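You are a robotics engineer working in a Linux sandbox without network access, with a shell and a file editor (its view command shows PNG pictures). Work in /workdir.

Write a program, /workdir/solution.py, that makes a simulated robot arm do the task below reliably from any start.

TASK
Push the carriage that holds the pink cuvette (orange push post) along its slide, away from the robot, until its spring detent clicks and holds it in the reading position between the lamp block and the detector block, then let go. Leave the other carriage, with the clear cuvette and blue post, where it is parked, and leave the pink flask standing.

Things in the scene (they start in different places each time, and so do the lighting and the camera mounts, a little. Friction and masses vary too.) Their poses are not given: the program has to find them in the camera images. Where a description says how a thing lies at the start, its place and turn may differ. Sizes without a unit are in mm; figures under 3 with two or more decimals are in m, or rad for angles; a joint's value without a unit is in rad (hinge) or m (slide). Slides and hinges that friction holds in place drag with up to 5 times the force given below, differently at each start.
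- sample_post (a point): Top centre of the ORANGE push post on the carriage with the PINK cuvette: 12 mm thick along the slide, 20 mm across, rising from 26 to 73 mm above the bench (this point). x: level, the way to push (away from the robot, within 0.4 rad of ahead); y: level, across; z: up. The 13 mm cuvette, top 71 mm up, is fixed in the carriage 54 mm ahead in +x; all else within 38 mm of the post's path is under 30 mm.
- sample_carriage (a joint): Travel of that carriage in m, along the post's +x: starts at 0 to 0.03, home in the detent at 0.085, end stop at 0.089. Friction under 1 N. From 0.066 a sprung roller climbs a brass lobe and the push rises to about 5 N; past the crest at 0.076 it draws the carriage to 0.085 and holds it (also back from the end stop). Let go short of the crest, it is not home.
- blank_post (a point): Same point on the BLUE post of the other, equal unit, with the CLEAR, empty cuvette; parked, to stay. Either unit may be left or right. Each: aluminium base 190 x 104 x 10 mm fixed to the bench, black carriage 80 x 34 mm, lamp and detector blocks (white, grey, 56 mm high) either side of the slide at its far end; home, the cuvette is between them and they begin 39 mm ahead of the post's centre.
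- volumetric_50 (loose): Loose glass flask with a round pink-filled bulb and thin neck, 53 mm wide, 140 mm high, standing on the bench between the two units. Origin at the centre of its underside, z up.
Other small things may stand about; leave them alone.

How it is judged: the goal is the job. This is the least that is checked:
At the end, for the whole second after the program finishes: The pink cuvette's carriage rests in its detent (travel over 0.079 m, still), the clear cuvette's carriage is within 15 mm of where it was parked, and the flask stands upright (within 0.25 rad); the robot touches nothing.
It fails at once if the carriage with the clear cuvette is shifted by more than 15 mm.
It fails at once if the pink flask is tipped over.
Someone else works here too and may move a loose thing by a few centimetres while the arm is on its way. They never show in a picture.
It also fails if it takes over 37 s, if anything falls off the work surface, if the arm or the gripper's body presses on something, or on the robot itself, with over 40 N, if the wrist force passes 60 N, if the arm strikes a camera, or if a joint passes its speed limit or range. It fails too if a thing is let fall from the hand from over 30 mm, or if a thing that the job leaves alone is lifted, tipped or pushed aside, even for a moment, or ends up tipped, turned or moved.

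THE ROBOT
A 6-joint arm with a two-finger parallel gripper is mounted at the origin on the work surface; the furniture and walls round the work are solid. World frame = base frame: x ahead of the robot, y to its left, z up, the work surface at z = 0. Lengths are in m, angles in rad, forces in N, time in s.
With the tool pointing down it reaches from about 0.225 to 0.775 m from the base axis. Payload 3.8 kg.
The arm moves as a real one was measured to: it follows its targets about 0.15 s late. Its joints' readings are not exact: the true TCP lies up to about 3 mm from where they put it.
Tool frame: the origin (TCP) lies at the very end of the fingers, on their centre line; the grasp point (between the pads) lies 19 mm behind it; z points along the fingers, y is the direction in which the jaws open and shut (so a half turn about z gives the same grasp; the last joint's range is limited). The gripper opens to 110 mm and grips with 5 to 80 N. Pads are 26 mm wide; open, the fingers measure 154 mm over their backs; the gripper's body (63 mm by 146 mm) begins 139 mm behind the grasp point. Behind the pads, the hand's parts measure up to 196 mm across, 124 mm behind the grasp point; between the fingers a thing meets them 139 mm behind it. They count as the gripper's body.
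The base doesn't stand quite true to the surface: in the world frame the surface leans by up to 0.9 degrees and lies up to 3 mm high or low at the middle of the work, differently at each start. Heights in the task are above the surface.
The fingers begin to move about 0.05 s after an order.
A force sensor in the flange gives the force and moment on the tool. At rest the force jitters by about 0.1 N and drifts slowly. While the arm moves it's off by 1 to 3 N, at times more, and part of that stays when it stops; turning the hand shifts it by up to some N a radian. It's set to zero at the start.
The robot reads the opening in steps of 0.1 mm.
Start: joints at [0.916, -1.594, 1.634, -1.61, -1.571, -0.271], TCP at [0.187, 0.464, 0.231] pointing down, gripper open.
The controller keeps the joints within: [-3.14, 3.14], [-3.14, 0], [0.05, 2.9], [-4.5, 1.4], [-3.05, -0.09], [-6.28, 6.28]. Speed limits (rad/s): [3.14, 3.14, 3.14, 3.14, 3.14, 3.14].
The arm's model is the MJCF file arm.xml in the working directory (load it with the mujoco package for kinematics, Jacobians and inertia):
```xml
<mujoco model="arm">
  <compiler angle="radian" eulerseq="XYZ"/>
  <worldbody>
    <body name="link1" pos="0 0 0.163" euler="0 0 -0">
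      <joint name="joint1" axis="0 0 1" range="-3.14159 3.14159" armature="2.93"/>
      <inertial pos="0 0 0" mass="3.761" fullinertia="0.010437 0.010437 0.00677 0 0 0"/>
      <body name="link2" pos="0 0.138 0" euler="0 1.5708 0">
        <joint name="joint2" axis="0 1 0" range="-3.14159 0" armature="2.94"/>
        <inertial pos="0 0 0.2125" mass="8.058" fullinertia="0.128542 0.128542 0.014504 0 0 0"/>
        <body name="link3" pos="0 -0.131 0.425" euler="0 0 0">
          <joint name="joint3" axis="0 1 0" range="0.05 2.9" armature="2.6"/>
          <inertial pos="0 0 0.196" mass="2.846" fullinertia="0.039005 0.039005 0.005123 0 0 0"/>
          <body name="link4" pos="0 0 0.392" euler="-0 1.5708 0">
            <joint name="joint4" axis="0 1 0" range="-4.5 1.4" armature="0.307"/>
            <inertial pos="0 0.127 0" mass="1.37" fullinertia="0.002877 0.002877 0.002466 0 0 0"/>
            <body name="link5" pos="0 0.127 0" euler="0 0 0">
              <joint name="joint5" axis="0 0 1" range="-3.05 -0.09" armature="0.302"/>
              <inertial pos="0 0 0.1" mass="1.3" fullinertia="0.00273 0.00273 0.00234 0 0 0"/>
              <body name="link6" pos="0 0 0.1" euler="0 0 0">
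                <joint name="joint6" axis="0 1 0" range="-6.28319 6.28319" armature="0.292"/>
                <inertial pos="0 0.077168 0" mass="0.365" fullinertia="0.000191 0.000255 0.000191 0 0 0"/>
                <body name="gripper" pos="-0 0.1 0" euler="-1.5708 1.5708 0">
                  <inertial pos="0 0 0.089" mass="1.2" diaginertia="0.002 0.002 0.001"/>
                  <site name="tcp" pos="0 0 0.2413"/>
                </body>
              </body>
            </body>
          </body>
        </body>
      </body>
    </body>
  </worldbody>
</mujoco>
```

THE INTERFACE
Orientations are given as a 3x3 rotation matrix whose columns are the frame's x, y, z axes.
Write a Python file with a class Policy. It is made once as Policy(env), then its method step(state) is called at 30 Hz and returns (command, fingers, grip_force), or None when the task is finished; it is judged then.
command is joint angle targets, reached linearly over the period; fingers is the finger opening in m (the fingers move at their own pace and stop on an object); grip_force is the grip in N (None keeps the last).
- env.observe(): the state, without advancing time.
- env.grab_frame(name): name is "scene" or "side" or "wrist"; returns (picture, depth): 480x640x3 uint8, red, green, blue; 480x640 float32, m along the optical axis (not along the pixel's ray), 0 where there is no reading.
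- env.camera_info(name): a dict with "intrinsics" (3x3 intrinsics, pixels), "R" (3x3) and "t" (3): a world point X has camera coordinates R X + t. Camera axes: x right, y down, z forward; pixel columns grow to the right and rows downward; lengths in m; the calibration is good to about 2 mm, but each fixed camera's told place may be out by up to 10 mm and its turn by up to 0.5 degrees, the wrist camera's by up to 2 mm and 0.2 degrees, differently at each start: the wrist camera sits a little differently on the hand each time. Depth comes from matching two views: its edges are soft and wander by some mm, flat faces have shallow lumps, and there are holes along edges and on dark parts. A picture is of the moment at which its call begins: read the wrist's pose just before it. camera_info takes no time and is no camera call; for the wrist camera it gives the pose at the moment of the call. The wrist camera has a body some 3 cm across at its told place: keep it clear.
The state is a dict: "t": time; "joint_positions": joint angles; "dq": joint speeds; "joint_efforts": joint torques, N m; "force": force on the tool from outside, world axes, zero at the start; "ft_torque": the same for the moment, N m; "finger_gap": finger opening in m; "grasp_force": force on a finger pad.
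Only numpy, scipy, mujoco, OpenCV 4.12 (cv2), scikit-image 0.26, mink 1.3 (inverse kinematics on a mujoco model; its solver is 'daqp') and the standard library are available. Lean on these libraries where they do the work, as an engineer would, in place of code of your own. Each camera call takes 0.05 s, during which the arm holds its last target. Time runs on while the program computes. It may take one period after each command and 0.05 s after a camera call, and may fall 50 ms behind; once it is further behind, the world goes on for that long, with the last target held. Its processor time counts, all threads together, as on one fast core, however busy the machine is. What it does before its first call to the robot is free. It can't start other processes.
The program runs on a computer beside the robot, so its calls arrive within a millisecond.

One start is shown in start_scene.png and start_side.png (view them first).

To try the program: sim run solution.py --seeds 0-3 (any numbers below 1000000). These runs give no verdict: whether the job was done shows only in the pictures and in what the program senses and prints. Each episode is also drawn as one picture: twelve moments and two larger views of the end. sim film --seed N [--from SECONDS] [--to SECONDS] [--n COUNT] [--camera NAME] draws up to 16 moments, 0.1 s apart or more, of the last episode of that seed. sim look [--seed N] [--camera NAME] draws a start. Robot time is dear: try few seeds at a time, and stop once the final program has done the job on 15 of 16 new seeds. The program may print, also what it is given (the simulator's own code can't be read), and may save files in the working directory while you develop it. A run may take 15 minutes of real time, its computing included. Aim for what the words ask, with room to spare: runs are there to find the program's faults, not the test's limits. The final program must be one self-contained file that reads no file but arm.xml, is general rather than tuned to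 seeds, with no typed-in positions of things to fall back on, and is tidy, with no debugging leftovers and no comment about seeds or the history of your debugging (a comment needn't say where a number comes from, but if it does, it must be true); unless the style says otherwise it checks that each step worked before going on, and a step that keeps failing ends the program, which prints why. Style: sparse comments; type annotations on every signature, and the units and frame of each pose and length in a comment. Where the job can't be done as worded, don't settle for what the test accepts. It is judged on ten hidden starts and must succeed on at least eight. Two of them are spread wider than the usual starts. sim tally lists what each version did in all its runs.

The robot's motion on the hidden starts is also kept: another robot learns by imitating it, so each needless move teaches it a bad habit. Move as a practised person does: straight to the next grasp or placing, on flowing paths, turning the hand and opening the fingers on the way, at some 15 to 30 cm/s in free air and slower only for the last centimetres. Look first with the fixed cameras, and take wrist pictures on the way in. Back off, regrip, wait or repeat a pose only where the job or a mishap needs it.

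View /workdir/start_scene.png

View /workdir/start_side.png

```bash
cd /workdir; ls -la; sim --help; sim run --help; sim look --help; sim film --help; nproc
```

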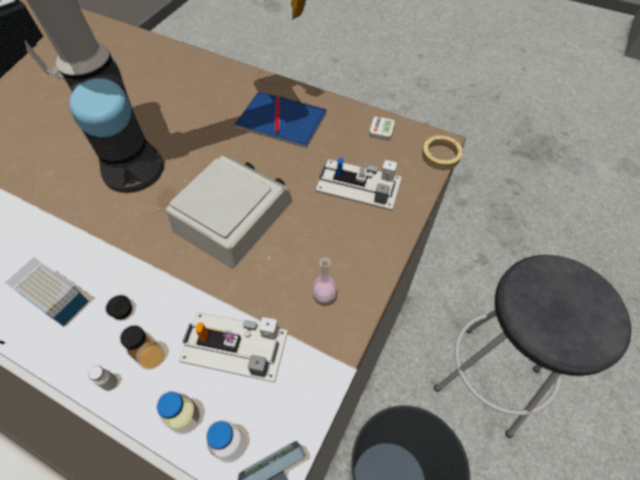

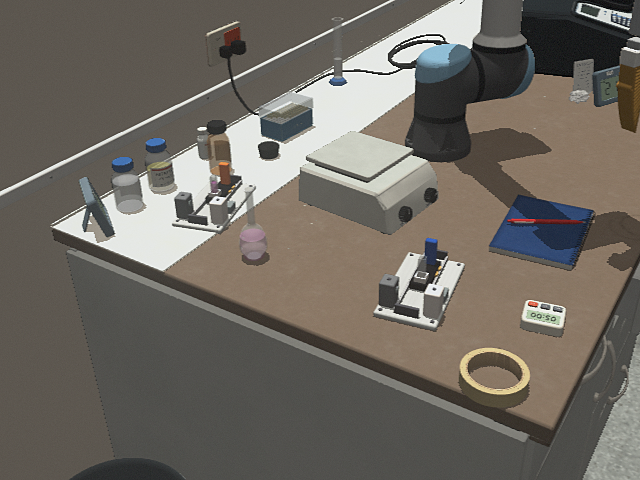

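```text
total 884
drwxr-xr-x  3 agent agent   4096 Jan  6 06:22 .
drwxr-xr-x 23 root  root    4096 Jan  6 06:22 ..
-rw-r--r--  1 agent agent   1907 Jan  1  1970 arm.xml
drwxr-xr-x  2 agent agent   4096 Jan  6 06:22 pics
-rw-r--r--  1 agent agent 406843 Jan  1  1970 start_scene.png
-rw-r--r--  1 agent agent 475204 Jan  1  1970 start_side.png
usage: sim [-h] {run,look,film,tally} ...

positional arguments:
  {run,look,film,tally}

options:
  -h, --help            show this help message and exit
usage: sim run [-h] [--seeds SEEDS] [--film] program

positional arguments:
  program

options:
  -h, --help     show this help message and exit
  --seeds SEEDS
  --film
usage: sim look [-h] [--seed SEED] [--camera CAMERA]

options:
  -h, --help       show this help message and exit
  --seed SEED
  --camera CAMERA
usage: sim film [-h] [--seed SEED] [--from START] [--to STOP] [--n N]
                [--camera CAMERA]

options:
  -h, --help       show this help message and exit
  --seed SEED
  --from START
  --to STOP
  --n N
  --camera CAMERA
4
```

```bash
cd /workdir; mkdir -p data; cat > grab.py <<'E'
import numpy as np, pickle, glob
class Policy:
    def __init__(s, env):
        d={'state':env.observe()}
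        for n in ('scene','side','wrist'):
            i=env.camera_info(n); d[n]=(env.grab_frame(n),i)
        k=len(glob.glob('data/g*.pkl'))
        pickle.dump(d,open(f'data/g{k}.pkl','wb'))
        print(k,d['state'],[d[n][1] for n in ('scene','side','wrist')] if k==0 else '')
    def step(s,st): return None
E
sim run grab.py --seeds 0-7; ls data pics
```

```text
seed 0: ran (1.45 s)
  peaks (forces smoothed over 0.04 s; joint_speed as a share of its limit): {'wrist_N': 0.02, 'joint_speed': 0.0}
  printed:
    3 {'t': 0.0, 'joint_positions': array([ 0.915696, -1.594296,  1.633812, -1.610304, -1.5708  , -0.271308]), 'dq': array([ 7.05262423e-04, -1.17109168e-04, -1.07112318e-03, -9.81452925e-04,
           -7.63097602e-04, -5.89543663e-05]), 'joint_efforts': array([-4.79230701e-03, -2.36304534e+01, -2.45281333e+01, -2.81434906e+00,
           -8.81121508e-03,  1.02672656e-02]), 'force': array([0., 0., 0.]), 'ft_torque': array([-4.00450541e-05, -5.63446704e-04,  3.40834771e-04]), 'grasp_force': 0.0, 'finger_gap': 0.110484} 
seed 1: ran (1.45 s)
  peaks (forces smoothed over 0.04 s; joint_speed as a share of its limit): {'wrist_N': 0.03, 'joint_speed': 0.0}
  printed:
    1 {'t': 0.0, 'joint_positions': array([ 0.915696, -1.594296,  1.6338  , -1.610304, -1.5708  , -0.271296]), 'dq': array([-0.00028776,  0.00011705, -0.0008989 , -0.00042089,  0.00131307,
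            0.0010272 ]), 'joint_efforts': array([-3.36598049e-01, -2.30341501e+01, -2.45665713e+01, -2.84896106e+00,
            9.43686498e-03,  2.40102486e-02]), 'force': array([0., 0., 0.]), 'ft_torque': array([0.00653067, 0.00435353, 0.00246083]), 'grasp_force': 0.0, 'finger_gap': 0.110484} 
seed 2: ran (1.45 s)
  peaks (forces smoothed over 0.04 s; joint_speed as a share of its limit): {'wrist_N': 0.03, 'joint_speed': 0.0}
  printed:
    0 {'t': 0.0, 'joint_positions': array([ 0.915708, -1.594296,  1.6338  , -1.610304, -1.5708  , -0.271296]), 'dq': array([-0.00040554, -0.00045669,  0.0008338 ,  0.00056072,  0.00101513,
           -0.00070218]), 'joint_efforts': array([ 7.74969821e-02, -2.38320653e+01, -2.45165842e+01, -2.80594922e+00,
           -3.50921772e-03, -1.85867708e-02]), 'force': array([0., 0., 0.]), 'ft_torque': array([-0.00010025,  0.00094876,  0.00071546]), 'grasp_force': 0.0, 'finger_gap': 0.110484} [{'intrinsics': array([[450.450437  ,   0.        , 314.49400014],
           [  0.        , 450.450437  , 234.4882212 ],
           [  0.        ,   0.        ,   1.        ]]), 'R': array([[ 0.87133178,  0.49043853,  0.01584244],
           [ 0.40596796, -0.70237108, -0.58469212],
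           [-0.27562827,  0.51589235, -0.81110057]]), 't': array([-0.42917053, -0.17637207,  1.13688798])}, {'intrinsics': array([[745.52816239,   0.        , 314.16584482],
           [  0.        , 745.52816239, 225.56012715],
           [  0.        ,   0.        ,   1.        ]]), 'R': array([[-0.56448214,  0.82539572, -0.00904533],
           [ 0.43338275,  0.28702544, -0.85428086],
           [-0.70252353, -0.48614637, -0.519733  ]]), 't': array([ 0.29332166, -0.16902297,  1.7280248 ])}, {'intrinsics': array([[440.62518438,   0.        , 322.86667328],
           [  0.        , 440.62518438, 244.3502751 ],
           [  0.        ,   0.        ,   1.        ]]), 'R': array([[ 9.27448224e-01, -3.73950604e-01, -8.58608505e-04],
           [-3.66100380e-01, -9.08441835e-01,  2.01752187e-01],
           [-7.62253482e-02, -1.86800371e-01, -9.79436224e-01]]), 't': array([-0.01807472,  0.46311821,  0.55694118])}]
seed 3: ran (1.45 s)
  peaks (forces smoothed over 0.04 s; joint_speed as a share of its limit): {'wrist_N': 0.03, 'joint_speed': 0.0}
  printed:
    2 {'t': 0.0, 'joint_positions': array([ 0.915708, -1.594296,  1.6338  , -1.610304, -1.570788, -0.271296]), 'dq': array([-4.91908118e-04,  5.42831165e-04,  5.13033858e-05,  9.96281264e-04,
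           -4.50734509e-04, -6.46628720e-04]), 'joint_efforts': array([ 4.14486351e-01, -2.39842082e+01, -2.45111326e+01, -2.76937903e+00,
            4.36443633e-02, -3.63839739e-03]), 'force': array([0., 0., 0.]), 'ft_torque': array([-0.00514123,  0.00080526,  0.00391929]), 'grasp_force': 0.0, 'finger_gap': 0.110484} 
seed 4: ran (1.45 s)
  peaks (forces smoothed over 0.04 s; joint_speed as a share of its limit): {'wrist_N': 0.03, 'joint_speed': 0.0}
  printed:
    6 {'t': 0.0, 'joint_positions': array([ 0.915708, -1.594296,  1.6338  , -1.610292, -1.5708  , -0.271296]), 'dq': array([-1.35061442e-04,  3.26731889e-04, -6.33962497e-04,  9.01918558e-05,
           -9.37360608e-04,  2.32819006e-04]), 'joint_efforts': array([-2.42762854e-01, -2.31108007e+01, -2.45834102e+01, -2.84120354e+00,
           -2.96115773e-02, -1.41379372e-02]), 'force': array([0., 0., 0.]), 'ft_torque': array([ 0.00091202, -0.00170577,  0.00798217]), 'grasp_force': 0.0, 'finger_gap': 0.110484} 
seed 5: ran (1.45 s)
  peaks (forces smoothed over 0.04 s; joint_speed as a share of its limit): {'wrist_N': 0.02, 'joint_speed': 0.0}
  printed:
    4 {'t': 0.0, 'joint_positions': array([ 0.915708, -1.594308,  1.6338  , -1.610304, -1.5708  , -0.271308]), 'dq': array([ 2.34846074e-04,  1.08088779e-03, -9.99017426e-04, -7.52409363e-05,
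           -2.18878387e-04, -8.62006871e-05]), 'joint_efforts': array([-1.12817374e-02, -2.39068402e+01, -2.45461331e+01, -2.78317402e+00,
           -4.35838313e-02,  1.20038184e-02]), 'force': array([0., 0., 0.]), 'ft_torque': array([-0.00768197, -0.00270183, -0.00065538]), 'grasp_force': 0.0, 'finger_gap': 0.110484} 
seed 6: ran (1.45 s)
  peaks (forces smoothed over 0.04 s; joint_speed as a share of its limit): {'wrist_N': 0.02, 'joint_speed': 0.0}
  printed:
    5 {'t': 0.0, 'joint_positions': array([ 0.915696, -1.594308,  1.6338  , -1.610304, -1.5708  , -0.271296]), 'dq': array([-0.00061789,  0.00090783, -0.00023683, -0.00053955, -0.00076523,
            0.00019421]), 'joint_efforts': array([-3.09865994e-01, -2.32416895e+01, -2.45687830e+01, -2.80920062e+00,
            5.86757691e-03,  1.15325626e-02]), 'force': array([0., 0., 0.]), 'ft_torque': array([ 0.00095016, -0.00514089,  0.00354484]), 'grasp_force': 0.0, 'finger_gap': 0.110484} 
seed 7: ran (1.45 s)
  peaks (forces smoothed over 0.04 s; joint_speed as a share of its limit): {'wrist_N': 0.03, 'joint_speed': 0.0}
  printed:
    7 {'t': 0.0, 'joint_positions': array([ 0.915696, -1.594296,  1.6338  , -1.610304, -1.5708  , -0.271308]), 'dq': array([-3.80549862e-04, -4.29500257e-05,  6.39901441e-04, -4.12861362e-06,
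            1.01729885e-03, -2.71941413e-04]), 'joint_efforts': array([ 1.95476631e-01, -2.39995959e+01, -2.45236608e+01, -2.73589137e+00,
           -1.71032523e-02, -3.57977879e-02]), 'force': array([0., 0., 0.]), 'ft_torque': array([ 0.00605816, -0.00211162, -0.00559352]), 'grasp_force': 0.0, 'finger_gap': 0.110484} 
8 run
data:
g0.pkl
g1.pkl
g2.pkl
g3.pkl
g4.pkl
g5.pkl
g6.pkl
g7.pkl

pics:
```

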